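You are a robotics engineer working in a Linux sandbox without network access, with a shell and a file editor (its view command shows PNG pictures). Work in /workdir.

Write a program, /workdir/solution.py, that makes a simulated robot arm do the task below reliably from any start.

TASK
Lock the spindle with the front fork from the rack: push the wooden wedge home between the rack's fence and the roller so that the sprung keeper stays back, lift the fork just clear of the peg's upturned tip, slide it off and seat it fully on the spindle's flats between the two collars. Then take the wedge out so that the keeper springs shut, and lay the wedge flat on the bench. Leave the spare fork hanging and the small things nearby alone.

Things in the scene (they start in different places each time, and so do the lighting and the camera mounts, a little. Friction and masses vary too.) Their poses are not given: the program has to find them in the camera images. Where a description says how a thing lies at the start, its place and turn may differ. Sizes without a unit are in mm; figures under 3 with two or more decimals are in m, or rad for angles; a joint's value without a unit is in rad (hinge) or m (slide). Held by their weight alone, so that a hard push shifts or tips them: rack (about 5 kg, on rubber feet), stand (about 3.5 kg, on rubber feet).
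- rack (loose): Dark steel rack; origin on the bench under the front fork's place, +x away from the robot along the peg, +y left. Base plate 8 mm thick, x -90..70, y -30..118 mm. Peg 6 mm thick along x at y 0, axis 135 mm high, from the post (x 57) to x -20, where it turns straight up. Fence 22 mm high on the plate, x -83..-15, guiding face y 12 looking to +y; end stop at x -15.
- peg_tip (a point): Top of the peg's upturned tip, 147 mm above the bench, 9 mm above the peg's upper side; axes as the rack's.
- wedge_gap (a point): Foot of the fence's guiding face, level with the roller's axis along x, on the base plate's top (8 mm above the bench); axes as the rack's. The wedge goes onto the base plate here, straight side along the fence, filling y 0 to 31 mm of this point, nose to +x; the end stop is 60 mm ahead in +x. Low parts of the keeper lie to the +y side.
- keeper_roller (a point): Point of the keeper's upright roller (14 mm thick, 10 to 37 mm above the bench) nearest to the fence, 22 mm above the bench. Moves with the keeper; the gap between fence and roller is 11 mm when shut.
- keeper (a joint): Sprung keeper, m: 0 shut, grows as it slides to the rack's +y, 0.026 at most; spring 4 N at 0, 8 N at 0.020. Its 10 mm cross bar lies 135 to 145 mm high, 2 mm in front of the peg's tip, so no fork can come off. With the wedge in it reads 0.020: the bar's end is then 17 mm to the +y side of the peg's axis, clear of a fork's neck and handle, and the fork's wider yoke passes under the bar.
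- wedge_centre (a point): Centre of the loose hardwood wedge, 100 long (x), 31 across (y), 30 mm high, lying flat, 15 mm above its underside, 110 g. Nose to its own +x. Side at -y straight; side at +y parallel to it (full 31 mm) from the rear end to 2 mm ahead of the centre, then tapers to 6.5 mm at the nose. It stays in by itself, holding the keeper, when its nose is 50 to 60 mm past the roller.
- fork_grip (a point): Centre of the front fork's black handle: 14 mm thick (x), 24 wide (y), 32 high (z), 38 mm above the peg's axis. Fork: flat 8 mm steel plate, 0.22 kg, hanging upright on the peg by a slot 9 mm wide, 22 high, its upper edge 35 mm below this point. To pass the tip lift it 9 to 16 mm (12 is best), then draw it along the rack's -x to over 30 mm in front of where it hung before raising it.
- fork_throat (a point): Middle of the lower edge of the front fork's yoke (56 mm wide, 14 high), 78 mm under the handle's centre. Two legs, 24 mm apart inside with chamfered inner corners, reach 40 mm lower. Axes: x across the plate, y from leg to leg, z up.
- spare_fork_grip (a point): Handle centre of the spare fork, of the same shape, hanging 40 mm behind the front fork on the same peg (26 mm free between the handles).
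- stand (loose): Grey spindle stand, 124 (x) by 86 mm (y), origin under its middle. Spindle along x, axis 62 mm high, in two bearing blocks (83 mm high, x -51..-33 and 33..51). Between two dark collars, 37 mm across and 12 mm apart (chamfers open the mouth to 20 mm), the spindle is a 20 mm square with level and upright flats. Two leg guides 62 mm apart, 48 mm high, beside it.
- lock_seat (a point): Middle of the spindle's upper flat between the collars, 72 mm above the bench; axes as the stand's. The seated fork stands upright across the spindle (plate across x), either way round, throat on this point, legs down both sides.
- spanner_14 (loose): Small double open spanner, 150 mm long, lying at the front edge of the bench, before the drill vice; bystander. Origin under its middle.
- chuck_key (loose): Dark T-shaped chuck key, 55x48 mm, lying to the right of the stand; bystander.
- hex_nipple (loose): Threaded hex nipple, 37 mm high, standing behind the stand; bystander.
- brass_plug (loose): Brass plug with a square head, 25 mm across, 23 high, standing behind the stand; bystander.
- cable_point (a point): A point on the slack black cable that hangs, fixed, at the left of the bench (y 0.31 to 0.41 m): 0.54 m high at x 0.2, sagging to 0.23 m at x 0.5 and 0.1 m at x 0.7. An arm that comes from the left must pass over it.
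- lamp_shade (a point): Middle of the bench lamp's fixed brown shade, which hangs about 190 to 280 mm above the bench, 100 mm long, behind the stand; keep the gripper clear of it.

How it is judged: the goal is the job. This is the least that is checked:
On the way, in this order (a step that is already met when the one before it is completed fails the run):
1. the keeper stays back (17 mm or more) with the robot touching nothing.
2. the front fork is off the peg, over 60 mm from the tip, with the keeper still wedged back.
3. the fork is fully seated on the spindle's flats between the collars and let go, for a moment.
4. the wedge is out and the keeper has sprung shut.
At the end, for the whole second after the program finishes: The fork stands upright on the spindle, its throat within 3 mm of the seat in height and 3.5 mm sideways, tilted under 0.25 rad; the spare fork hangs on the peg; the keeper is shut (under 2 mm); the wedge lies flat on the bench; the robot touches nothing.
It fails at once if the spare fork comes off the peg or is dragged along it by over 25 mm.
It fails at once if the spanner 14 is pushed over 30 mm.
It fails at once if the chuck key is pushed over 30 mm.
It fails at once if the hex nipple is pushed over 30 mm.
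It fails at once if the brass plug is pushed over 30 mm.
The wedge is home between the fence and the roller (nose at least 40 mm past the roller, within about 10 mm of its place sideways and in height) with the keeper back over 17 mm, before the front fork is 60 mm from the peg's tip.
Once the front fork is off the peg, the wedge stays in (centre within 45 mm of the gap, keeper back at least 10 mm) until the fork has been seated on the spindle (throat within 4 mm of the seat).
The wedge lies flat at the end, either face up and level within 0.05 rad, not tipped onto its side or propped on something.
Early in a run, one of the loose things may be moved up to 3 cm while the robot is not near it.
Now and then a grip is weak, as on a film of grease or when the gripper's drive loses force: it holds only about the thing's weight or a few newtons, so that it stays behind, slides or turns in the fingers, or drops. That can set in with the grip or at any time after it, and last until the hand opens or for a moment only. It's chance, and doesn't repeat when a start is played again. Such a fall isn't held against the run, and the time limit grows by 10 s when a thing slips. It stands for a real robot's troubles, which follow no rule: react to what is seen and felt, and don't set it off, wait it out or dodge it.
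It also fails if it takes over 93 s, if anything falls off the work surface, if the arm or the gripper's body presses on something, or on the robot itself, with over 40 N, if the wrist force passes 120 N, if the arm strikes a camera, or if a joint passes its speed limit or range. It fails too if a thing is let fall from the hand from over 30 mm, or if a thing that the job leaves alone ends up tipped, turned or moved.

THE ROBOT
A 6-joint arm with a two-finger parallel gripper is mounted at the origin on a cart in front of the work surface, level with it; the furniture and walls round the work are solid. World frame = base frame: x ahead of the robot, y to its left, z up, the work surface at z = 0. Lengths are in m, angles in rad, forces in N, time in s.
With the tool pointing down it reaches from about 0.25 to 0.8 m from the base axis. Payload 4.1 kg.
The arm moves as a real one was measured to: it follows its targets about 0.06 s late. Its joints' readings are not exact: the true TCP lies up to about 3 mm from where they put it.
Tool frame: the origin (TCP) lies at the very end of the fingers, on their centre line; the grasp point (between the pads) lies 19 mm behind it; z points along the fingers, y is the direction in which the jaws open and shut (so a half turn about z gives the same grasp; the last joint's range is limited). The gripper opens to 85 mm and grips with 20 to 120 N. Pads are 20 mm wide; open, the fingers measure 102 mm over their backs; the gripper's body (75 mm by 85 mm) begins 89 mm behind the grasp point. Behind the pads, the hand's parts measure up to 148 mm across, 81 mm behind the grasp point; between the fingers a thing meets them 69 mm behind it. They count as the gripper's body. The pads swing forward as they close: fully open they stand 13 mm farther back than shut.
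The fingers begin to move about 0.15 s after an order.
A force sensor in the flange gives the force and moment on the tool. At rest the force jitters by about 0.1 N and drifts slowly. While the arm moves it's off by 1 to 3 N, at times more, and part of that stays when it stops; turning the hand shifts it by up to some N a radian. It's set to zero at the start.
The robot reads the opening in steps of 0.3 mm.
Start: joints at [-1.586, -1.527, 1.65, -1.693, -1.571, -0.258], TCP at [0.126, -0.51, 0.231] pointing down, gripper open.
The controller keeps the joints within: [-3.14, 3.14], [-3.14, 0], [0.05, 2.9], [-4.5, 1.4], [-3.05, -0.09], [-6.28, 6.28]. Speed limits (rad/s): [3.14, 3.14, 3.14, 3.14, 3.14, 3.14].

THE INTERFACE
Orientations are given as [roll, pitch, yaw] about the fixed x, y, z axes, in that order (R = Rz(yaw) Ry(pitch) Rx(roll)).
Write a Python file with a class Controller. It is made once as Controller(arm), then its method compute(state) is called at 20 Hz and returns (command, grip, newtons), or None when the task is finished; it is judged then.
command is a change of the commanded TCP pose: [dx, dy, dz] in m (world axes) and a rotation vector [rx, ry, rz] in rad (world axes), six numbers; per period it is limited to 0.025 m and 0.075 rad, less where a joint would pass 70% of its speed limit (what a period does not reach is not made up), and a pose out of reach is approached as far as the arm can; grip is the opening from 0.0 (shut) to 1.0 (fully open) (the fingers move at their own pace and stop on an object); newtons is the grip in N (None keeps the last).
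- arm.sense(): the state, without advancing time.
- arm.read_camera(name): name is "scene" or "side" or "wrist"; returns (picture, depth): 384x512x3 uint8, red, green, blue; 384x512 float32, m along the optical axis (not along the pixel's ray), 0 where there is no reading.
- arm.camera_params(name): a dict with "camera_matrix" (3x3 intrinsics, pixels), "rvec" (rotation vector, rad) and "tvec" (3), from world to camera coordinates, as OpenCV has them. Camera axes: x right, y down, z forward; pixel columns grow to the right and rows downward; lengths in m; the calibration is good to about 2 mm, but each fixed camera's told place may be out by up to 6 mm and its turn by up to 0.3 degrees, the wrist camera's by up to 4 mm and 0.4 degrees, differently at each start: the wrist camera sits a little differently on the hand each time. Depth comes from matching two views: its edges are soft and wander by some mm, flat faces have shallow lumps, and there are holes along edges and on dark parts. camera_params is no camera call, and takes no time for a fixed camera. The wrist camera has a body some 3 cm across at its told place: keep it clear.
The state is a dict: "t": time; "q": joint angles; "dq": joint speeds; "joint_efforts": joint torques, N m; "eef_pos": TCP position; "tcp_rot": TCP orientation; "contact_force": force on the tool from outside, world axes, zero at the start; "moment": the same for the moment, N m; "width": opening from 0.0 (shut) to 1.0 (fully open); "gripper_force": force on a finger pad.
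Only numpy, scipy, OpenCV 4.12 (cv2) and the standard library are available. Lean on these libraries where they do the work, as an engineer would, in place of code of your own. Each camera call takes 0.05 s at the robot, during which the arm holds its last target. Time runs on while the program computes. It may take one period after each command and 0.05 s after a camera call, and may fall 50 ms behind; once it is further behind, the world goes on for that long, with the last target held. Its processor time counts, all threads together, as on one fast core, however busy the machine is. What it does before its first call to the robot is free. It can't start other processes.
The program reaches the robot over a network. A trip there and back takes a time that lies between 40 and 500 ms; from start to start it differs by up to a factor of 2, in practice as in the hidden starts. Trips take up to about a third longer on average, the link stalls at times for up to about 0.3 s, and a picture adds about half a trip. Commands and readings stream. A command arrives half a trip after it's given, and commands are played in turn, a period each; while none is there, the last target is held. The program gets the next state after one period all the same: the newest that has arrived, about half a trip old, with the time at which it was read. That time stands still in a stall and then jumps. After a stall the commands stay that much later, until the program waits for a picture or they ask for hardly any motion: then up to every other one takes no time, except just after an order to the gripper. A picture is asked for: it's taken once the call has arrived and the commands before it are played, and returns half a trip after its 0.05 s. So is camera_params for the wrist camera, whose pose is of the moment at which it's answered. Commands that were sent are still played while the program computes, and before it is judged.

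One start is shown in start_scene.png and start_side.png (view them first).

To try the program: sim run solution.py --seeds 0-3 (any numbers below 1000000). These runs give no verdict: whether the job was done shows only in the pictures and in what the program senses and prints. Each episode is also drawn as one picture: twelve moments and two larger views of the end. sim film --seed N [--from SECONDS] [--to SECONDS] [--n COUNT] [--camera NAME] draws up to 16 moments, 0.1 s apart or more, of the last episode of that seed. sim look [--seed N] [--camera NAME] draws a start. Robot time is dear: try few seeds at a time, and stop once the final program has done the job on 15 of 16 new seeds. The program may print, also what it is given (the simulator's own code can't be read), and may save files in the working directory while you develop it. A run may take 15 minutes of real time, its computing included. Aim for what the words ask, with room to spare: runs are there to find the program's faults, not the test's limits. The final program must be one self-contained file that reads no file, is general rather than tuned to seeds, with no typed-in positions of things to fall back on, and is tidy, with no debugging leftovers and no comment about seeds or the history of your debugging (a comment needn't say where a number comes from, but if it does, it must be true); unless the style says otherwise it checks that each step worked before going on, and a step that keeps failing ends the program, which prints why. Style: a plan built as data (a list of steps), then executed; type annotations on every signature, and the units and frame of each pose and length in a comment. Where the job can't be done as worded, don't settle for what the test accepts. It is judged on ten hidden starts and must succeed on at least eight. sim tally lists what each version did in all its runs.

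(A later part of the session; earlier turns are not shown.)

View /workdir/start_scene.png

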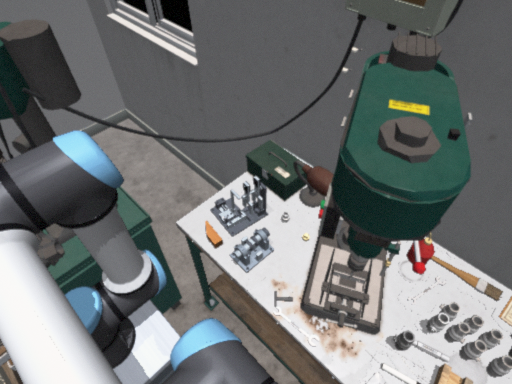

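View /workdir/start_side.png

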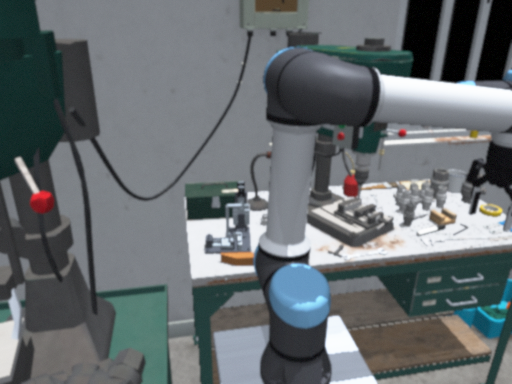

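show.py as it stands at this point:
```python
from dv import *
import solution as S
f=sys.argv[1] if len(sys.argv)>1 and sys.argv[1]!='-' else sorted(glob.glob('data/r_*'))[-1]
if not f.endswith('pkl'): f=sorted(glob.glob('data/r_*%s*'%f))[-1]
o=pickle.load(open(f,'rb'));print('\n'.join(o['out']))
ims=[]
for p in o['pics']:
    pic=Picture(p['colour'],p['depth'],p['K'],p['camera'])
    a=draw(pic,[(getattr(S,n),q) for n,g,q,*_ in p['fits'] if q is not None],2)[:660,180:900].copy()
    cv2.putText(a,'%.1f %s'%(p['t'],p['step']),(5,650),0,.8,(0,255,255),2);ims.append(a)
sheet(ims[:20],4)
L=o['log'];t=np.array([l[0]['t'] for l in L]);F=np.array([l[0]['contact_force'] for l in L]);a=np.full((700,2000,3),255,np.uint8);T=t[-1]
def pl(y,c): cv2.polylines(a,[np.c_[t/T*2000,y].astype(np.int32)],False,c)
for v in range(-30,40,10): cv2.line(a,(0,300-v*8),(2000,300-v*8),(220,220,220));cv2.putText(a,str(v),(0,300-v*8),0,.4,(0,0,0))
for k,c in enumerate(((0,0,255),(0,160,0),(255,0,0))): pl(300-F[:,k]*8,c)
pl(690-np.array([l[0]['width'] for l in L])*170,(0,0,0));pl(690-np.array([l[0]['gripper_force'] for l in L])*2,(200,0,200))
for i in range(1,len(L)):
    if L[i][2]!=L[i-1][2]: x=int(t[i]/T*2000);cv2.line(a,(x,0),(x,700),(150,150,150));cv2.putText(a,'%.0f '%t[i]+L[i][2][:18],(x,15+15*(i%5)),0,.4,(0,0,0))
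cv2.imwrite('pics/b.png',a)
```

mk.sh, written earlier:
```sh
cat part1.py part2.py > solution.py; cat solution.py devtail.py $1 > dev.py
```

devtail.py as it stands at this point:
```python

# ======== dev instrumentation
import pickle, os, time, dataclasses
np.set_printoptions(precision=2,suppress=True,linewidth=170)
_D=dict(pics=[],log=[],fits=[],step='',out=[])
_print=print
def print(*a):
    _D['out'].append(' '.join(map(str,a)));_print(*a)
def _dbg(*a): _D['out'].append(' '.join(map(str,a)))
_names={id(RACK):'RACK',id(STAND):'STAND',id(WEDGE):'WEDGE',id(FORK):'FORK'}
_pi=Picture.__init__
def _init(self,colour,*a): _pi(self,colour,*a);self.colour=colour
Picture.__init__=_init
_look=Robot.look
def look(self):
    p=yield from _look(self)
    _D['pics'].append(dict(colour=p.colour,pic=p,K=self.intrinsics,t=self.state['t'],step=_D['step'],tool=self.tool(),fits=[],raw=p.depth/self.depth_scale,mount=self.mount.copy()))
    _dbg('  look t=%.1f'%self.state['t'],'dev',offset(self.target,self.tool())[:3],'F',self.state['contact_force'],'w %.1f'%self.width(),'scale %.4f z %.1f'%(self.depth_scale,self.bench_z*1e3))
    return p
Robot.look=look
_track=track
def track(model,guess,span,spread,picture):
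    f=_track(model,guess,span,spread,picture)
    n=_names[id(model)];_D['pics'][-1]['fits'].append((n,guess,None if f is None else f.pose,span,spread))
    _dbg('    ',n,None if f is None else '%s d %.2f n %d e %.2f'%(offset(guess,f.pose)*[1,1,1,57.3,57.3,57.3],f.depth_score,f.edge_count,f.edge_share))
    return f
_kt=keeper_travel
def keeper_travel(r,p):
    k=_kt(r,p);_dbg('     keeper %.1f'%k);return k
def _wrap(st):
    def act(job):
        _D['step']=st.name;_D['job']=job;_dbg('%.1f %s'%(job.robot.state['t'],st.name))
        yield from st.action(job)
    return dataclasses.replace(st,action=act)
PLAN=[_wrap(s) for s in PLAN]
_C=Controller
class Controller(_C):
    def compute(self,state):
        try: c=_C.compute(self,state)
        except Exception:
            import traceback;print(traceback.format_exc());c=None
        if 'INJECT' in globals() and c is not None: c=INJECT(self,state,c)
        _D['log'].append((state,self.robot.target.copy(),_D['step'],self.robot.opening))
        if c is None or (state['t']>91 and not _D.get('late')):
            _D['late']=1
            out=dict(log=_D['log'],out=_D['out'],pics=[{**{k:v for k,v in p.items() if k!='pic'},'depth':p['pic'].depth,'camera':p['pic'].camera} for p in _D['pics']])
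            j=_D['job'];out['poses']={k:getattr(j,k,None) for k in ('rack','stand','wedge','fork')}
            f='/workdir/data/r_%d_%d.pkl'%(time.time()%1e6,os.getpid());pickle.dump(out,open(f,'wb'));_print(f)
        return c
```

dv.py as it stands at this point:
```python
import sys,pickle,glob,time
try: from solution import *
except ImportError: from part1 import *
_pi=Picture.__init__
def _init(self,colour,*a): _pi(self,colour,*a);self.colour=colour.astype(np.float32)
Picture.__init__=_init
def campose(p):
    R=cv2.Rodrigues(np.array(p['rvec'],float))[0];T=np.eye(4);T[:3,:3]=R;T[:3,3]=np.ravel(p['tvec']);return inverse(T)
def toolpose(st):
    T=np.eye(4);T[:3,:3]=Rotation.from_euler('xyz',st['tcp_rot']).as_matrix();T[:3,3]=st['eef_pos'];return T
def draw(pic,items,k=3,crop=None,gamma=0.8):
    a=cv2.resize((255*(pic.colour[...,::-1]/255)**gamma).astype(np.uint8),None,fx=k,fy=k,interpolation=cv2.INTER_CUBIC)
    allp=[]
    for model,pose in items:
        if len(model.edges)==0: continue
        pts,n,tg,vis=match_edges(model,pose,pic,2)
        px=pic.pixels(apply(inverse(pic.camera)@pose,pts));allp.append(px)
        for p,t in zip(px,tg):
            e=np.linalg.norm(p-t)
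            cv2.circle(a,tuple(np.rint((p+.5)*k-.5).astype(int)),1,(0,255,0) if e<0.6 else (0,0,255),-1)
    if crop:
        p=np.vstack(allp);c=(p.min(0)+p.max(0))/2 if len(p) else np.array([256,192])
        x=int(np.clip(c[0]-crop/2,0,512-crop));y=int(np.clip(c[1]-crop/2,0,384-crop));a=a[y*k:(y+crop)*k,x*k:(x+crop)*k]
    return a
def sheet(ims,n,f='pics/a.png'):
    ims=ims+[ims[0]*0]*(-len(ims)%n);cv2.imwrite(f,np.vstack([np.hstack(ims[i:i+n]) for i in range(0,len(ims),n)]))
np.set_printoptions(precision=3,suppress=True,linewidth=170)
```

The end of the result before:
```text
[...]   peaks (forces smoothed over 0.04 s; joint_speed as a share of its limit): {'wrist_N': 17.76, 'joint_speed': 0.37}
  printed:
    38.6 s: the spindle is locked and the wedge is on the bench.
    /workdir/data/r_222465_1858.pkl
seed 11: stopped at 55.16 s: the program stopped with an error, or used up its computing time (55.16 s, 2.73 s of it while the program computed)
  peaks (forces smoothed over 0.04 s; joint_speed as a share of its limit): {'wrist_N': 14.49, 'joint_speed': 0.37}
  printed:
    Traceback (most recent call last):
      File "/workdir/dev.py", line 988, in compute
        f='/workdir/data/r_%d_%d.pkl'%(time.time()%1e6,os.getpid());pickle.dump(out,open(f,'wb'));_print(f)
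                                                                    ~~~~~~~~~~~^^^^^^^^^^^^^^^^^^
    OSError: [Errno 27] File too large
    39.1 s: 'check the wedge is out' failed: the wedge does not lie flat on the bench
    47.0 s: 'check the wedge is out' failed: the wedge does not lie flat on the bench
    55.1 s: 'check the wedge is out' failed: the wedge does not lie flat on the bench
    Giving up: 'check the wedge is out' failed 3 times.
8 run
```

```bash
cd /workdir; ls -la data; rm -f $(python3 - <<'E'
import glob,pickle
for f in glob.glob('data/r_*'):
    try: pickle.load(open(f,'rb'))
    except Exception: print(f)
E
); python3 show.py 1796 | head -14; python3 show.py 1795 | head -40; cp pics/a.png pics/c.png; python3 show.py 1794 | head -45; ls pics/film*
```

View /workdir/pics/a.png

View /workdir/pics/b.png

```text
total 673448
drwxr-xr-x 2 agent agent     4096 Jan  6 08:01 .
drwxr-xr-x 4 agent agent     4096 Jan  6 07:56 ..
-rw-r--r-- 1 agent agent  4130548 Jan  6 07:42 p0_0_945.pkl
-rw-r--r-- 1 agent agent  4130548 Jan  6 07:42 p0_1_944.pkl
-rw-r--r-- 1 agent agent  4130548 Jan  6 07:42 p0_2_947.pkl
-rw-r--r-- 1 agent agent  4130548 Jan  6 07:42 p0_3_943.pkl
-rw-r--r-- 1 agent agent 19478333 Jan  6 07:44 p1_1052.pkl
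-rw-r--r-- 1 agent agent 59631779 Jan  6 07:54 r_222055_1496.pkl
-rw-r--r-- 1 agent agent 10461486 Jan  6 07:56 r_222171_1643.pkl
-rw-r--r-- 1 agent agent 44482744 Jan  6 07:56 r_222205_1635.pkl
-rw-r--r-- 1 agent agent 44487612 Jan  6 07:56 r_222205_1638.pkl
-rw-r--r-- 1 agent agent 48241952 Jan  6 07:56 r_222207_1640.pkl
-rw-r--r-- 1 agent agent 51974383 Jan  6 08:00 r_222401_1796.pkl
-rw-r--r-- 1 agent agent 48250079 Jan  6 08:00 r_222401_1798.pkl
-rw-r--r-- 1 agent agent 59527578 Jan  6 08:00 r_222416_1795.pkl
-rw-r--r-- 1 agent agent 59535362 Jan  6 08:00 r_222419_1794.pkl
-rw-r--r-- 1 agent agent 44496742 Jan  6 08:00 r_222450_1840.pkl
-rw-r--r-- 1 agent agent 48252943 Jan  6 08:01 r_222465_1858.pkl
-rw-r--r-- 1 agent agent 67108864 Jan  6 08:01 r_222473_1843.pkl
-rw-r--r-- 1 agent agent 67108864 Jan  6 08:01 r_222488_1861.pkl
0.1 go to the overlook
2.0 survey
  look t=2.6 dev [ 0.02 -0.07  0.03] F [-1.47 -3.06  0.24] w 85.0 scale 1.0000 z 0.0
     RACK None
2.6 s: 'survey' failed: the rack cannot be found
2.6 survey
  look t=3.2 dev [-0.  0. -0.] F [-1.52 -3.06  0.29] w 85.0 scale 0.9970 z -0.0
     RACK [ 1.32 -0.06  0.24  0.    0.   -0.33] d 0.39 n 134 e 0.98
     STAND [-1.61  2.23  0.16  0.    0.   -1.41] d 0.40 n 127 e 0.98
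     WEDGE [-3.46  1.7  -0.04  0.    0.    1.32] d 0.69 n 89 e 1.00
3.2 grasp the wedge
  look t=5.8 dev [-0.   -0.    0.01] F [ 0.4  -5.12  0.11] w 50.0 scale 0.9971 z -0.0
     RACK [-0.19  0.39 -0.51  0.    0.    0.01] d 0.46 n 99 e 0.78
     STAND [ 15.02 -17.48  -0.8    0.     0.    -0.06] d 0.40 n 62 e 0.78
0.1 go to the overlook
2.0 survey
  look t=2.5 dev [ 0.   -0.01  0.  ] F [ 3.31 -0.44 -0.04] w 85.0 scale 1.0000 z 0.0
     RACK [-0.09 -0.3   0.09  0.    0.   -0.46] d 0.42 n 139 e 0.97
     STAND [ 0.15 -0.56  0.1   0.    0.   -2.19] d 0.41 n 129 e 0.95
     WEDGE [ 0.18 -0.44  0.03  0.    0.    0.71] d 0.70 n 86 e 1.00
2.5 grasp the wedge
  look t=5.4 dev [-0.   -0.01  0.04] F [5.67 2.09 0.66] w 50.0 scale 0.9985 z -0.0
     RACK [ 0.22  0.19 -1.02  0.    0.   -0.03] d 0.38 n 141 e 0.92
     STAND None
     WEDGE [ 0.19  0.4  -1.39  0.02 -0.47  0.05] d 0.79 n 89 e 1.00
     WEDGE [-1.1   1.26 -0.63 -0.09 -0.51  0.79] d 0.79 n 89 e 1.00
7.6 bring the wedge to the gap
  look t=10.1 dev [-0.05 -0.03  0.05] F [ 3.55 -0.31 -0.89] w 29.2 scale 1.0003 z -0.9
     RACK [-0.19  0.82 -0.05  0.    0.    0.18] d 0.18 n 53 e 0.83
     STAND [-9.93 14.79 -0.87  0.    0.    0.01] d 0.36 n 52 e 0.83
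     WEDGE [-1.12  0.1  -8.14 -0.    1.93  0.  ] d 0.78 n 65 e 0.79
10.1 s: 'bring the wedge to the gap' failed: the wedge has slipped in the fingers
  look t=10.7 dev [-0.06 -0.03  0.05] F [ 3.85 -0.27 -1.03] w 29.2 scale 1.0003 z -0.9
     RACK [ 0.04 -0.05 -0.27  0.    0.    0.01] d 0.17 n 53 e 0.83
     STAND [-0.05 -0.08 -0.06  0.    0.   -0.04] d 0.36 n 52 e 0.84
     WEDGE [-0.02  0.   -0.07  0.    0.16  0.  ] d 0.81 n 63 e 0.78
12.4 grasp the wedge
  look t=13.5 dev [ 0.    0.   -0.01] F [ 3.87 -0.16  0.29] w 50.0 scale 1.0003 z -0.9
     RACK [-0.11 -0.19  0.37  0.    0.   -0.09] d 0.25 n 85 e 0.94
     STAND [-0.04  0.23 -0.25  0.    0.    0.11] d 0.50 n 91 e 0.88
     WEDGE [-0.04  0.19 -0.49 -0.05 -0.76  0.16] d 0.79 n 89 e 1.00
     WEDGE [-1.55  1.65 -0.51 -0.05 -0.88  0.83] d 0.79 n 89 e 1.00
15.7 bring the wedge to the gap
  look t=16.9 dev [-0.11 -0.    0.1 ] F [ 3.17 -0.84 -1.28] w 28.7 scale 1.0008 z -1.1
     RACK [ 0.07  0.36 -0.21  0.    0.    0.07] d 0.17 n 53 e 0.82
     STAND [-0.09 -0.08  0.25  0.    0.   -0.36] d 0.36 n 52 e 0.81
     WEDGE [-0.15  0.03 -0.66  0.   -0.14  0.  ] d 0.83 n 72 e 0.89
16.9 push the wedge home
  look t=20.0 dev [-0.74  0.95  0.51] F [-3.39 -7.54 -1.24] w 28.7 scale 1.0008 z -1.1
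     RACK [-0.05 -0.4  -1.01  0.    0.   -0.11] d 0.22 n 110 e 0.89
     STAND [ 0.42 -0.11 -0.11  0.    0.    0.23] d 0.44 n 62 e 0.79
     WEDGE [ 0.08 -0.19  0.01 -0.    0.04  0.  ] d 0.81 n 77 e 0.94
20.9 check the keeper is back
  look t=22.3 dev [0.   0.01 0.  ] F [ 3.23 -0.46  0.05] w 50.0 scale 1.0008 z -1.1
0.1 go to the overlook
2.0 survey
  look t=2.6 dev [ 0.02 -0.07  0.03] F [-3.86 -1.28 -0.2 ] w 85.0 scale 1.0000 z 0.0
     RACK [ 1.47 -2.54  0.27  0.    0.   -1.42] d 0.38 n 135 e 0.96
     STAND [-0.37  1.31  0.31  0.    0.   -1.49] d 0.42 n 129 e 0.99
     WEDGE [-0.95  0.62 -0.38  0.    0.   -0.56] d 0.77 n 88 e 1.00
2.6 grasp the wedge
  look t=5.5 dev [-0.  0. -0.] F [-4.56 -4.91  0.71] w 50.0 scale 1.0019 z -0.0
     RACK [-0.24  0.69 -0.78  0.    0.    0.34] d 0.48 n 119 e 0.88
     STAND [-0.35 -0.79 -0.92  0.    0.    0.48] d 0.16 n 31 e 0.72
     WEDGE [ 0.51  0.79 -0.97  0.11 -0.8  -0.1 ] d 0.80 n 89 e 1.00
     WEDGE [-2.17  1.82 -0.55  0.08 -0.79  1.12] d 0.81 n 89 e 1.00
7.8 bring the wedge to the gap
  look t=10.1 dev [-0.02  0.01  0.01] F [-4.66 -0.58 -0.12] w 30.7 scale 1.0034 z -0.8
     RACK [ 0.26  0.02 -0.52  0.    0.   -0.54] d 0.16 n 58 e 0.88
     STAND [-19.18  -4.68  -0.31   0.     0.    -0.98] d 0.17 n 32 e 0.73
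     WEDGE [-16.64   0.21 -11.06   0.    -1.72   0.  ] d 0.80 n 75 e 0.97
10.1 s: 'bring the wedge to the gap' failed: the wedge has slipped in the fingers
  look t=10.9 dev [-0.02  0.01  0.01] F [-4.7  -0.9  -0.27] w 30.7 scale 1.0034 z -0.8
     RACK [ 0.01  0.07 -0.01  0.    0.    0.05] d 0.17 n 60 e 0.91
     STAND [ 0.02 -0.13 -0.21  0.    0.   -0.01] d 0.17 n 33 e 0.75
     WEDGE [-0.06  0.02 -0.07  0.   -0.08  0.  ] d 0.83 n 76 e 0.94
12.4 s: while undoing 'bring the wedge to the gap': the way is blocked (68 N)
12.4 grasp the wedge
  look t=13.5 dev [-0.    0.   -0.05] F [-3.59 -1.16 -0.47] w 50.0 scale 1.0034 z -0.8
     RACK [ 0.09 -0.21  0.16  0.    0.    0.06] d 0.29 n 85 e 0.96
     STAND [0.69 0.01 0.3  0.   0.   0.54] d 0.51 n 65 e 0.82
     WEDGE [-0.78 -2.   -0.93 -0.07 -0.51  1.5 ] d 0.78 n 88 e 0.99
     WEDGE [-0.6   1.13 -0.71 -0.07 -0.5   0.75] d 0.78 n 88 e 0.99
16.0 bring the wedge to the gap
  look t=17.3 dev [-0.07 -0.01  0.06] F [-4.52 -0.55 -1.07] w 28.7 scale 1.0042 z -1.2
     RACK [-0.08  0.16 -0.39  0.    0.   -0.09] d 0.16 n 55 e 0.86
     STAND [-0.41  0.2  -0.15  0.    0.   -0.07] d 0.16 n 30 e 0.68
     WEDGE [-0.2   0.11 -0.38  0.   -0.96  0.  ] d 0.78 n 79 e 0.98
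17.3 push the wedge home
  look t=20.6 dev [-0.58  0.92  0.38] F [-9.25 -8.09 -0.46] w 28.7 scale 1.0042 z -1.2
     RACK [-0.11 -0.13 -0.97  0.    0.    0.03] d 0.25 n 116 e 0.94
     STAND [-1.11  0.02 -0.64  0.    0.   -0.11] d 0.21 n 34 e 0.67
     WEDGE [ 0.13 -0.2   0.03 -0.    0.4   0.  ] d 0.84 n 79 e 0.98
21.5 check the keeper is back
  look t=22.9 dev [ 0.    0.01 -0.  ] F [-4.27 -0.03 -0.2 ] w 50.0 scale 1.0042 z -1.2
     RACK [ 0.52 -0.47  1.07  0.    0.    0.01] d 0.34 n 144 e 0.97
     STAND [ 0.06 -0.77 -0.21  0.    0.   -0.08] d 0.42 n 108 e 0.97
     keeper 20.3
22.9 grasp the fork
pics/film_10_1.png
pics/film_10_2.png
pics/film_10_3.png
pics/film_10_4.png
pics/film_18_10.png
pics/film_18_11.png
pics/film_18_4.png
pics/film_18_5.png
pics/film_18_6.png
pics/film_18_7.png
pics/film_18_8.png
pics/film_18_9.png
pics/film_5_0.png
pics/film_6_0.png
```

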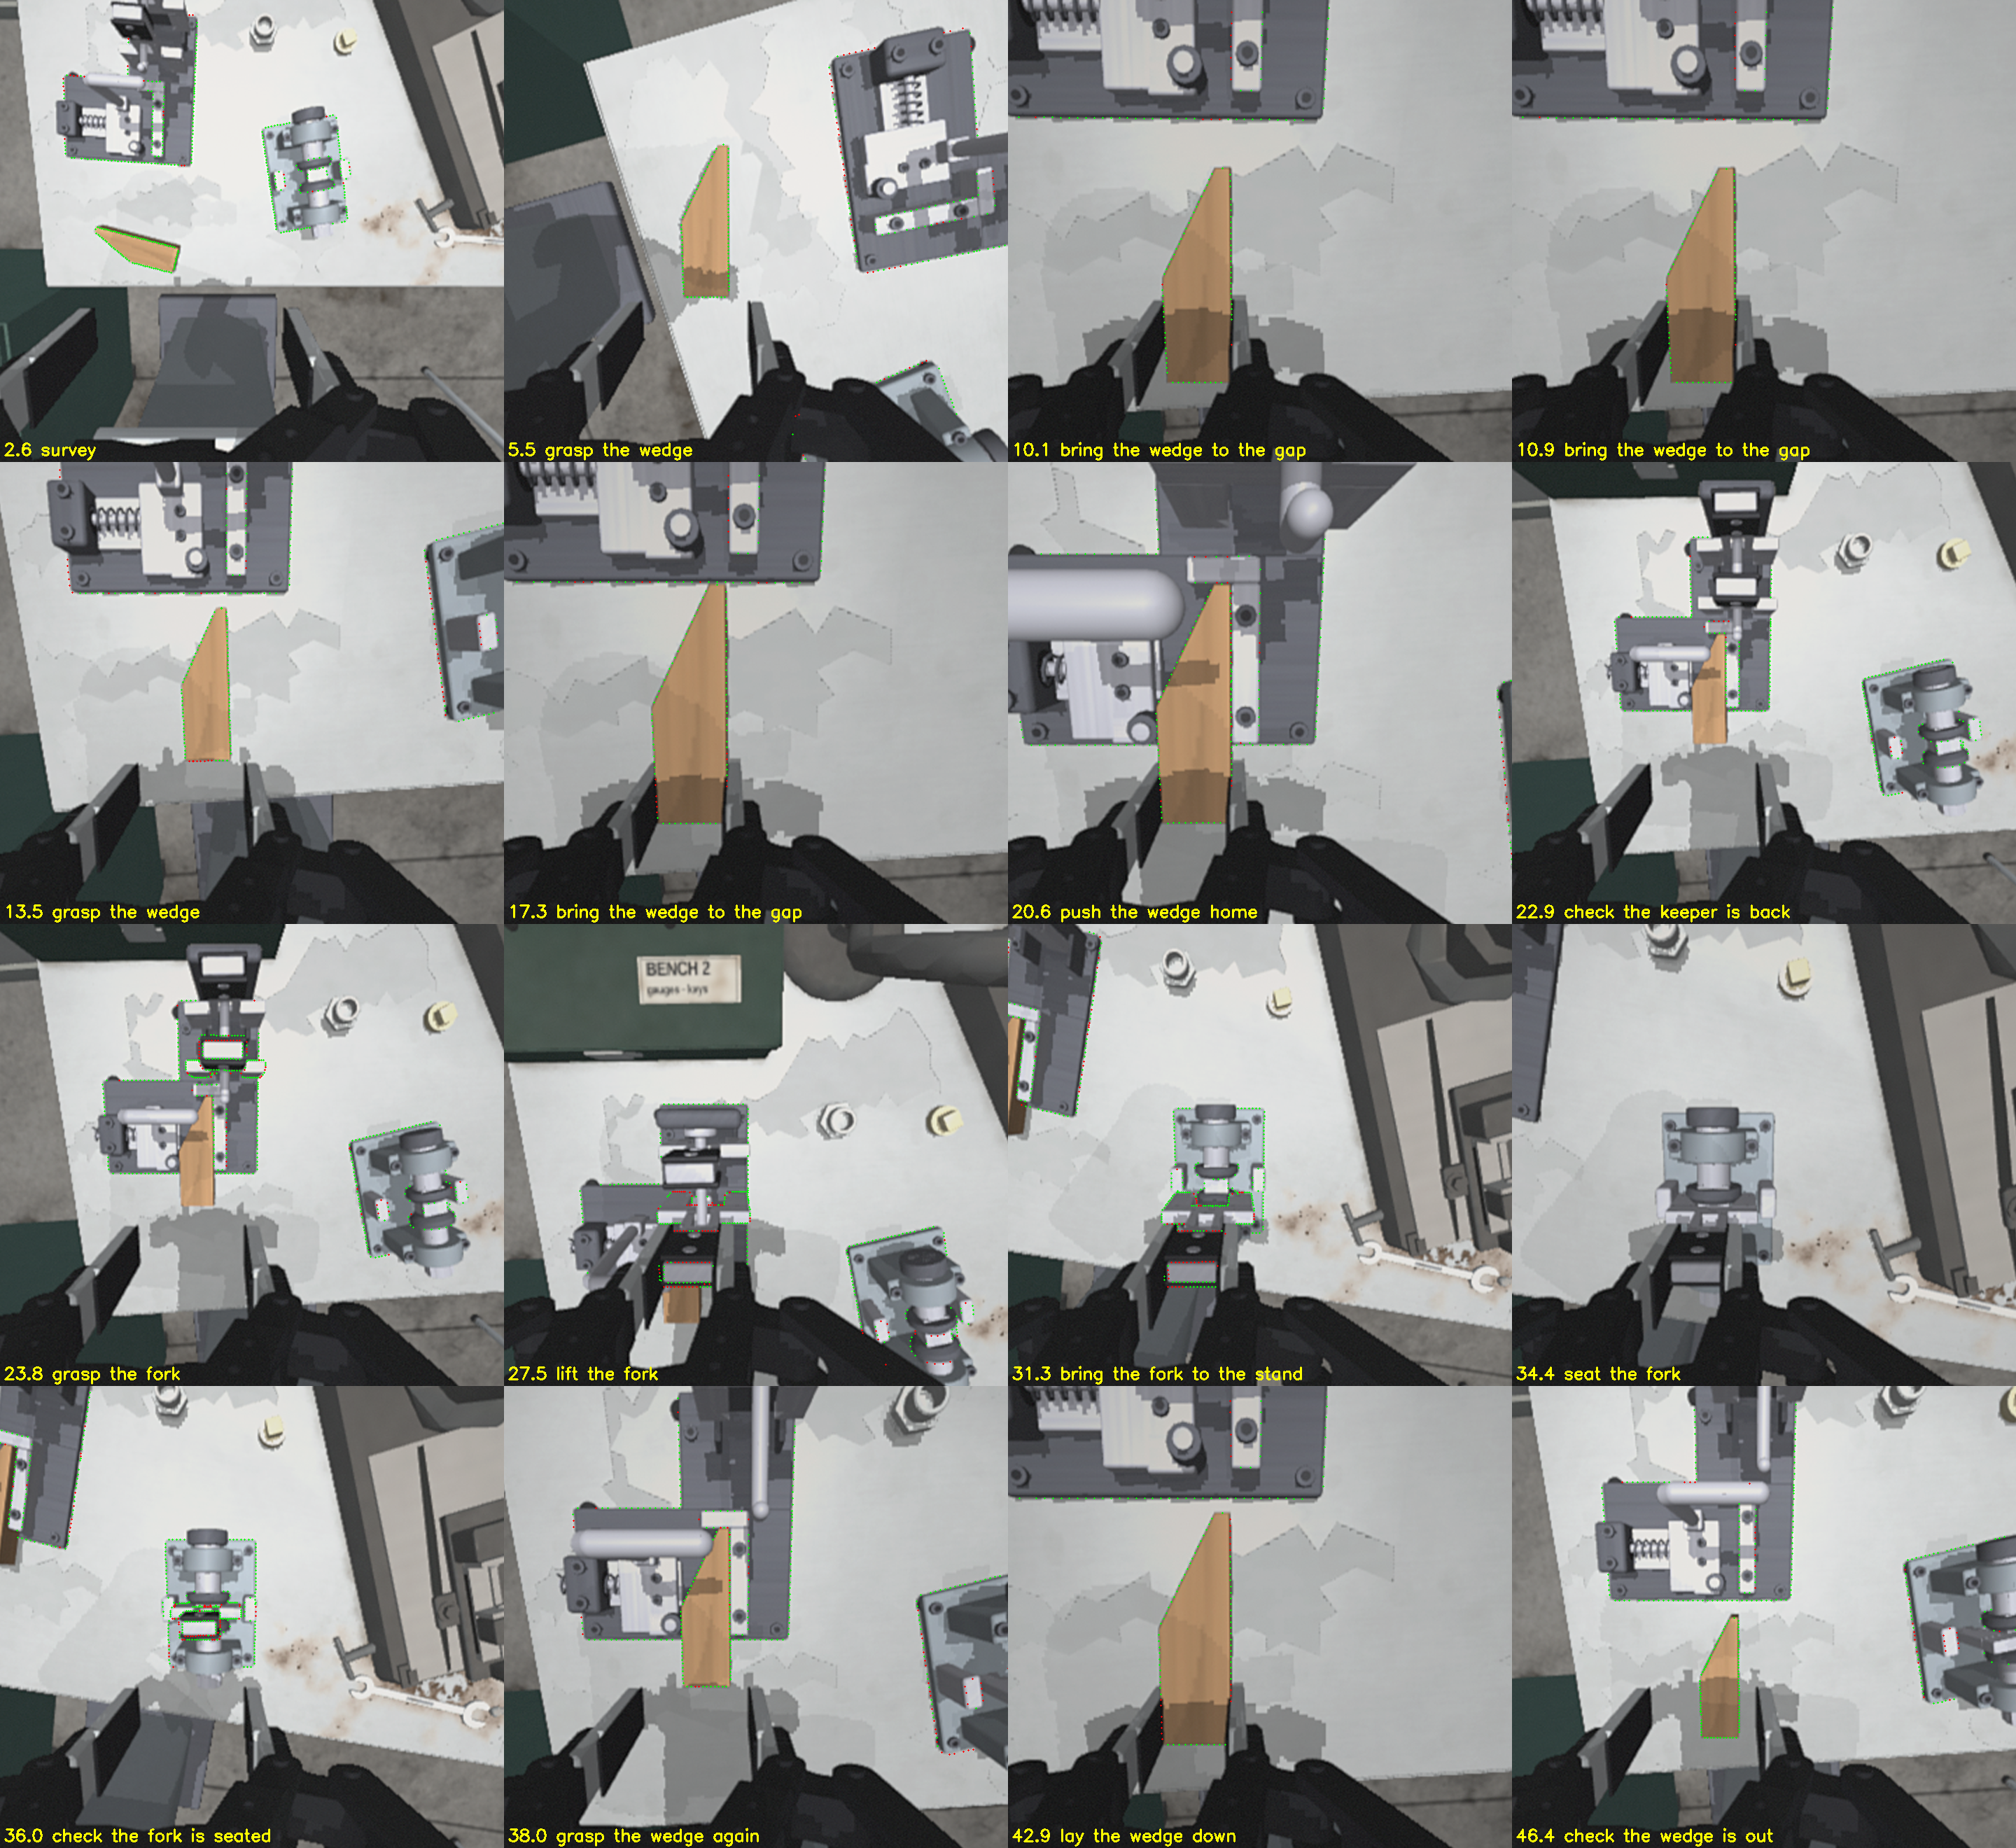

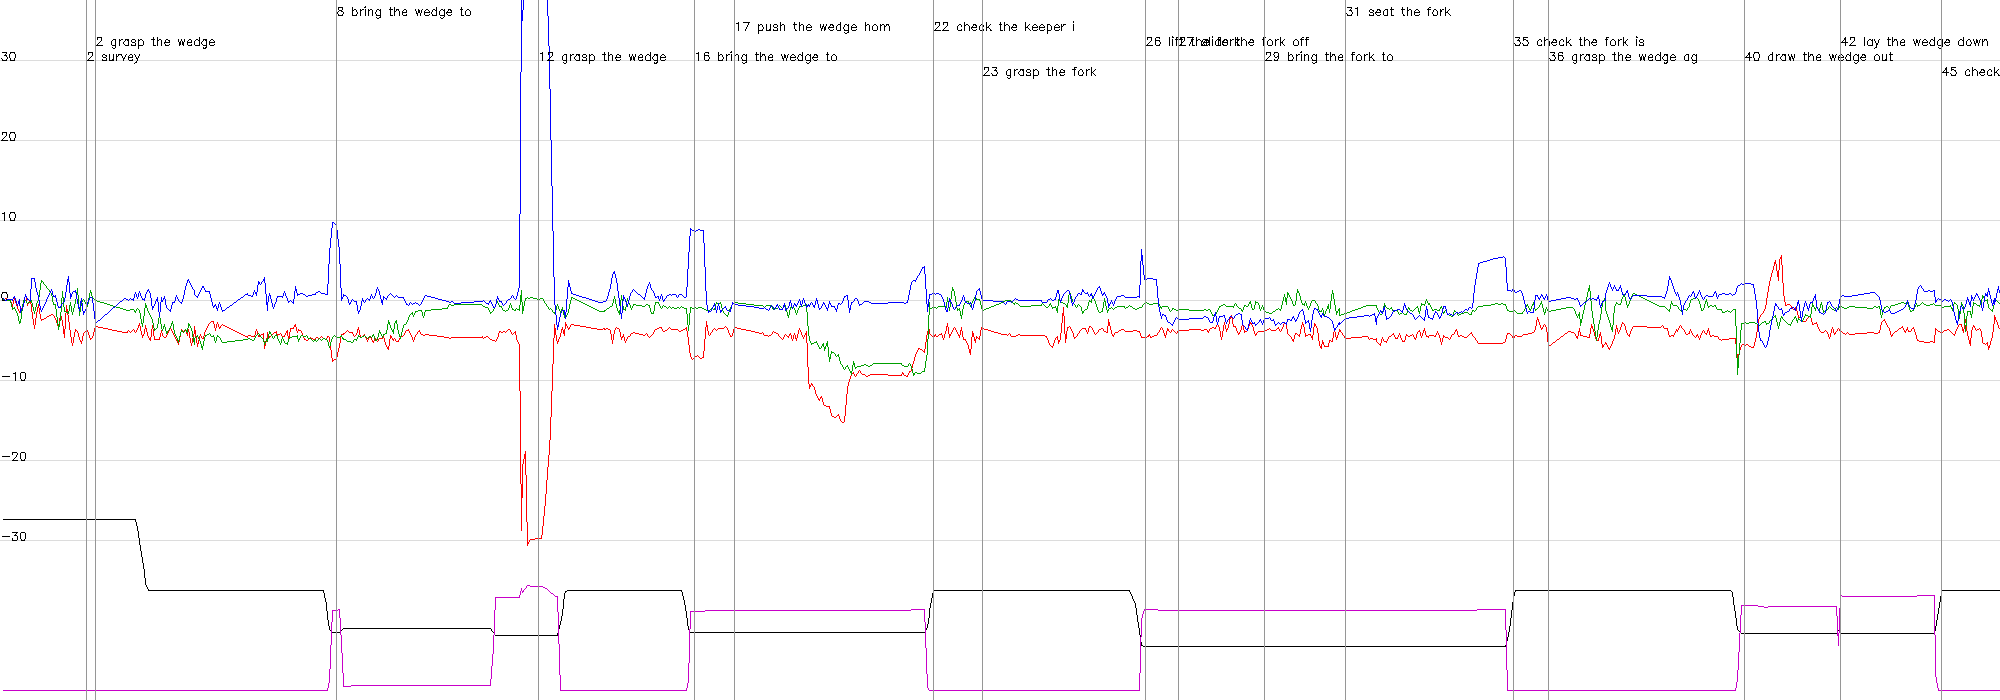

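```bash
cd /workdir; python3 - <<'E'
s=open('devtail.py').read()
s=s.replace(",raw=p.depth/self.depth_scale","").replace("'depth':p['pic'].depth,","'depth':(p['pic'].depth*2e4).clip(0,65000).astype(np.uint16),")
open('devtail.py','w').write(s)
import glob,pickle,numpy as np
for f in glob.glob('data/r_*'):
    o=pickle.load(open(f,'rb'))
    for p in o['pics']: p.pop('raw',None);p['depth']=(p['depth']*2e4).clip(0,65000).astype(np.uint16)
    pickle.dump(o,open(f,'wb'))
s=open('dv.py').read()
s=s.replace("def _init(self,colour,*a): _pi(self,colour,*a)","def _init(self,colour,d,*a): _pi(self,colour,d.astype(np.float32)/2e4 if d.dtype==np.uint16 else d,*a)")
open('dv.py','w').write(s)
E
sh mk.sh; cat > t4.py <<'E'
from dv import *
for f in sorted(glob.glob('data/r_*')):
    o=pickle.load(open(f,'rb'));p=o['pics'][0];pic=Picture(p['colour'],p['depth'],p['K'],p['camera']);c=pic.cloud()
    r=o['poses']['rack'];s=o['poses']['stand']
    g=find_anywhere(RACK,c[abs(c[:,2]-.143)<.008],0,pic)
    print(f,offset(np.eye(4),r)[[0,1,5]],offset(np.eye(4),s)[[0,1,5]],offset(r,g)[[0,1,5]],depth_scores(RACK,np.array([r,g]),pic,.012))
    w=o['poses']['wedge']
    if w is not None: print('    ',offset(levelled(w),w)[3:5],offset(r,w))
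E
python3 t4.py; sim film --seed 9 --from 28 --to 38 --n 6 --camera wrist;  sim film --seed 11 --from 30 --to 40 --n 6 --camera wrist
```

View /workdir/pics/film_18_9.png

```text
data/r_222055_1496.pkl [582.67   45.229  -0.174] [ 498.896 -153.349   -0.192] [-1.219 -0.865 -0.033] [0.468 0.493]
     [ 0.019 -0.004] [-150.603   27.523   14.776    0.019   -0.005   -0.012]
data/r_222171_1643.pkl [616.021  -1.542  -0.157] [ 509.995 -125.163   -0.079] [-0.125  0.128  0.004] [0.53  0.539]
data/r_222205_1635.pkl [618.054   3.446   0.104] [ 516.794 -129.553   -0.031] [-1.403  4.101  0.002] [0.438 0.5  ]
     [-0.036 -0.004] [-151.42    27.273   14.422   -0.036   -0.004   -0.002]
data/r_222205_1638.pkl [613.849  43.144  -0.153] [511.121 -87.812   0.077] [-11.684  -1.501  -0.053] [0.512 0.451]
     [-0.033 -0.005] [-151.849   27.296   14.411   -0.033   -0.005    0.   ]
data/r_222207_1640.pkl [609.377  49.876  -0.005] [ 493.801 -148.229    0.271] [-3.515 -0.62  -0.014] [0.472 0.53 ]
     [0.01  0.011] [-151.989   28.039   14.501    0.01     0.011   -0.003]
data/r_222401_1796.pkl [623.339  12.659  -0.093] [ 544.967 -148.107    0.202] [-25.068  49.909   1.941] [0.491 0.461]
     [ 0.004 -0.019] [-150.981   28.206   14.504    0.004   -0.019   -0.002]
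data/r_222401_1798.pkl [627.935  52.612  -0.112] [ 519.023 -182.417    0.036] [-1.614 -0.594  0.006] [0.482 0.504]
     [-0.001 -0.007] [-151.881   28.657   14.292   -0.001   -0.007   -0.005]
data/r_222416_1795.pkl [616.391  -1.169  -0.155] [ 501.564 -109.778   -0.077] [-0.433 -0.297  0.002] [0.524 0.54 ]
     [-0.004 -0.007] [-151.706   28.161   14.104   -0.004   -0.007    0.002]
data/r_222419_1794.pkl [616.767  33.064  -0.067] [ 495.846 -138.176    0.168] [-1.355  2.288  0.021] [0.491 0.516]
     [-0.001 -0.018] [-151.494   28.151   14.575   -0.001   -0.018    0.004]
data/r_222450_1840.pkl [606.25   45.148   0.056] [ 476.13  -156.238   -0.05 ] [-3.734 -1.375 -0.033] [0.448 0.494]
     [ 0.011 -0.008] [-151.278   28.464   14.713    0.011   -0.008   -0.001]
data/r_222465_1858.pkl [608.464  27.952  -0.134] [ 518.75  -165.367    0.258] [-0.101 -3.987 -0.025] [0.489 0.526]
     [ 0.    -0.008] [-151.249   28.285   14.858    0.      -0.008    0.   ]
picture: /workdir/pics/part_0_9.png
picture: /workdir/pics/part_1_11.png
```

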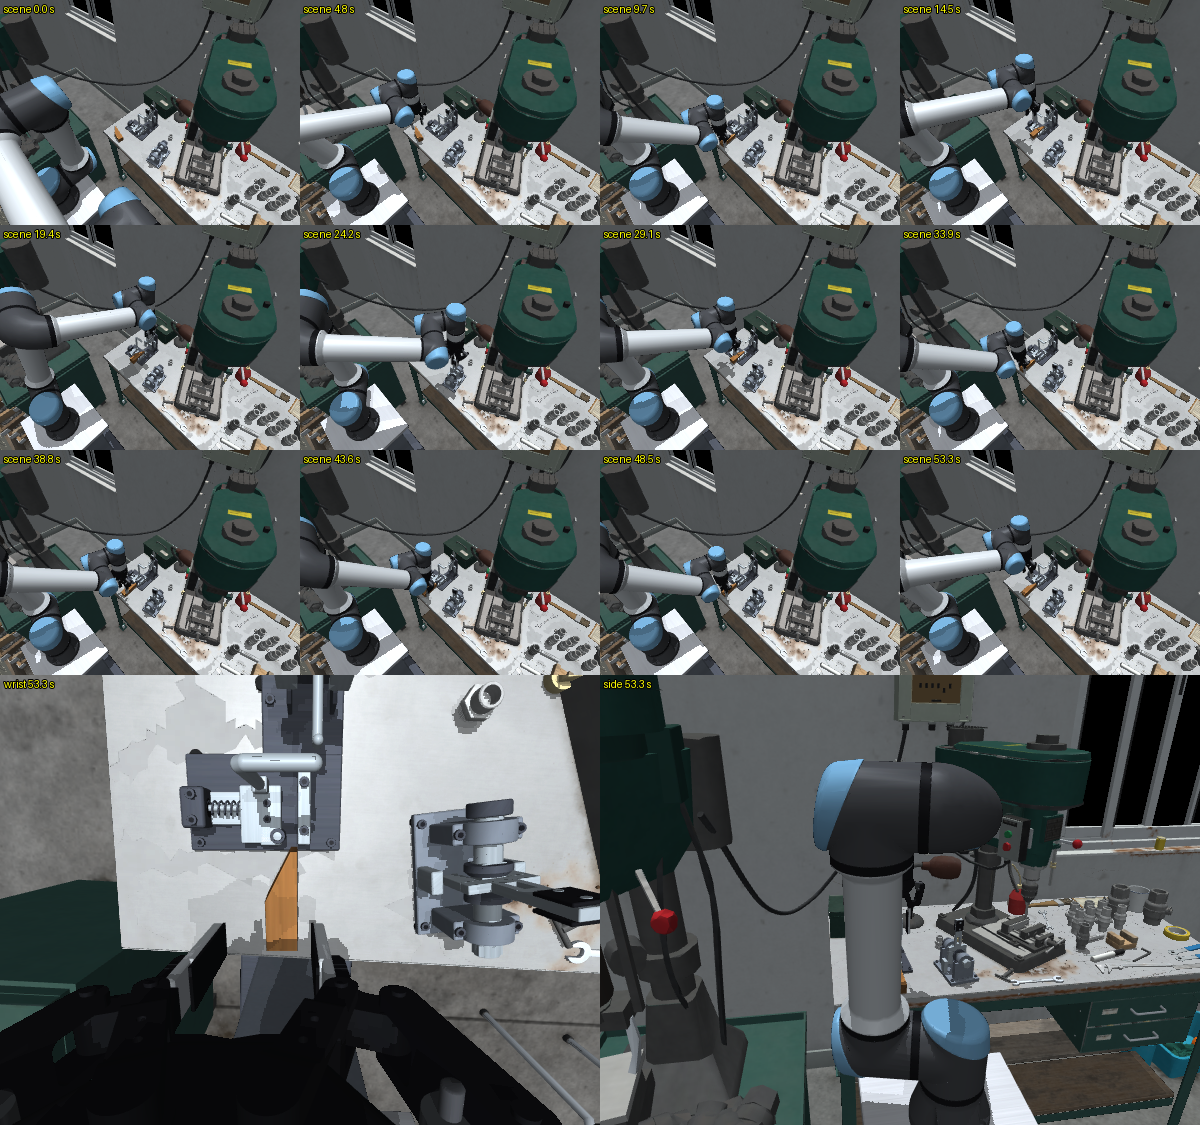

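```bash
cd /workdir; cat > slips.py <<'E'
from dv import *
for f in sorted(glob.glob('data/r_*'))[int(sys.argv[1]) if len(sys.argv)>1 else 0:]:
    o=pickle.load(open(f,'rb'));L=o['log'];held=False;seq=[]
    for st,T,step,op in L+[(None,None,None,50)]:
        if op==0 and (held or st['gripper_force']>20): held=True;seq.append((st['t'],st['gripper_force'],st['width']*85,step))
        elif held:
            a=np.array([s[:3] for s in seq]);low=a[:,1]<30
            if low.any() or np.ptp(a[3:,2])>0.7: print(f,'grip at %.1f for %.1f'%(a[0,0],a[-1,0]-a[0,0]),'low from +%.2f to +%.2f'%tuple(a[low,0][[0,-1]]-a[0,0]) if low.any() else '',a[:,1].min().round(1),'w',a[3:,2].min().round(1),a[3:,2].max().round(1),seq[int(np.argmax(low))][3])
            held=False;seq=[]
    print(f,[l for l in o['out'] if 'failed' in l or 'undoing' in l])
E
python3 slips.py; python3 show.py 1795 >/dev/null; python3 - <<'E'
from dv import *
o=pickle.load(open('data/r_222419_1794.pkl','rb'))
for st,T,step,op in o['log']:
    if 41.6<st['t']<42.7: print(round(st['t'],2),round(st['gripper_force'],1),round(st['width']*85,1),step)
print([l for l in o['out'][-22:]])
E
```

View /workdir/pics/b.png

```text
data/r_222055_1496.pkl grip at 46.7 for 3.2 low from +0.00 to +0.00 23.7 w 28.4 28.4 grasp the wedge again
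data/r_222055_1496.pkl ["17.7 s: 'check the keeper is back' failed: the keeper is only 17 mm back"]
data/r_222171_1643.pkl ["2.5 s: 'survey' failed: the wedge cannot be found", "3.2 s: 'survey' failed: the wedge cannot be found", "3.9 s: 'survey' failed: the wedge cannot be found", "Giving up: 'survey' failed 3 times."]
data/r_222205_1635.pkl grip at 30.1 for 4.1 low from +0.00 to +0.00 23.5 w 28.4 28.4 grasp the wedge again
data/r_222205_1635.pkl []
data/r_222205_1638.pkl grip at 29.9 for 3.9 low from +0.00 to +0.00 24.7 w 28.7 28.7 grasp the wedge again
data/r_222205_1638.pkl []
data/r_222207_1640.pkl grip at 32.3 for 3.9 low from +0.00 to +0.00 24.5 w 28.7 28.7 grasp the wedge again
data/r_222207_1640.pkl ["16.2 s: 'grasp the fork' failed: the fork cannot be made out"]
data/r_222401_1796.pkl ["2.6 s: 'survey' failed: the rack cannot be found"]
data/r_222401_1798.pkl []
data/r_222416_1795.pkl grip at 7.5 for 4.3 low from +1.50 to +3.54 26.6 w 27.9 29.2 bring the wedge to the gap
data/r_222416_1795.pkl ["10.1 s: 'bring the wedge to the gap' failed: the wedge has slipped in the fingers"]
data/r_222419_1794.pkl grip at 7.7 for 4.6 low from +0.21 to +3.71 1.8 w 27.2 30.7 bring the wedge to the gap
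data/r_222419_1794.pkl grip at 40.1 for 4.1 low from +2.24 to +2.24 22.3 w 28.2 29.7 draw the wedge out
data/r_222419_1794.pkl ["10.1 s: 'bring the wedge to the gap' failed: the wedge has slipped in the fingers", "12.4 s: while undoing 'bring the wedge to the gap': the way is blocked (68 N)"]
data/r_222450_1840.pkl []
data/r_222465_1858.pkl []
41.63 42.0 28.4 draw the wedge out
41.68 42.0 28.4 draw the wedge out
41.73 42.0 28.4 draw the wedge out
41.79 42.0 28.4 draw the wedge out
41.83 42.0 28.4 draw the wedge out
41.89 42.0 28.4 draw the wedge out
41.94 42.0 28.4 draw the wedge out
41.99 42.0 28.4 draw the wedge out
42.03 42.0 28.4 draw the wedge out
42.08 42.0 28.4 draw the wedge out
42.12 42.0 28.4 draw the wedge out
42.18 42.0 28.4 draw the wedge out
42.23 42.0 28.4 draw the wedge out
42.29 41.8 28.4 draw the wedge out
42.33 22.3 29.7 draw the wedge out
42.38 47.2 28.2 lay the wedge down
42.43 46.9 28.2 lay the wedge down
42.49 46.9 28.2 lay the wedge down
42.54 46.9 28.2 lay the wedge down
42.58 46.9 28.2 lay the wedge down
['     STAND [-0.11 -0.02  0.14  0.    0.   -0.08] d 0.30 n 102 e 0.95', '     FORK [ 0.21  0.12 -0.63  0.72  0.01  0.07] d 0.32 n 131 e 0.91', '36.0 grasp the wedge again', '  look t=38.0 dev [-0.02  0.    0.07] F [-3.62 -0.76  0.54] w 50.0 scale 1.0042 z -1.2', '     RACK [ 0.69  0.14 -0.14  0.    0.   -0.23] d 0.37 n 140 e 0.95', '     STAND [ 0.35  0.48 -0.24  0.    0.    0.19] d 0.44 n 76 e 0.80', '     WEDGE [ 0.91 -0.18  1.95  0.27  0.26  0.16] d 0.81 n 85 e 1.00', '     WEDGE [ 1.39  1.43 -0.49 -0.09  0.2   1.09] d 0.81 n 85 e 1.00', '40.2 draw the wedge out', '42.4 lay the wedge down', '  look t=42.9 dev [-0.01 -0.01 -0.02] F [-4.21 -0.83  0.69] w 28.2 scale 1.0039 z -1.0', '     RACK [-0.12  0.32 -0.24  0.    0.    0.07] d 0.16 n 53 e 0.84', '     STAND [-0.57  0.52 -0.31  0.    0.   -0.62] d 0.16 n 30 e 0.68', '     WEDGE [-1.52  0.27 -6.49 -0.    3.98  0.  ] d 0.77 n 74 e 0.89', '44.7 check the wedge is out', '  look t=46.4 dev [-0.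    0.01  0.  ] F [-4.79 -0.55 -0.08] w 50.0 scale 1.0039 z -1.0', '     RACK [-0.16 -0.37  0.28  0.    0.   -0.03] d 0.50 n 137 e 0.94', '     STAND [ 0.08 -0.08 -0.07  0.    0.   -0.36] d 0.49 n 83 e 0.86', '     WEDGE [ 0.36 -0.23 -0.15 -0.4  -0.96  0.19] d 0.82 n 86 e 1.00', '     WEDGE [ 0.08  0.91 -0.28 -0.04 -1.01  0.96] d 0.84 n 86 e 1.00', '     keeper 0.0', '46.4 s: the spindle is locked and the wedge is on the bench.']
```

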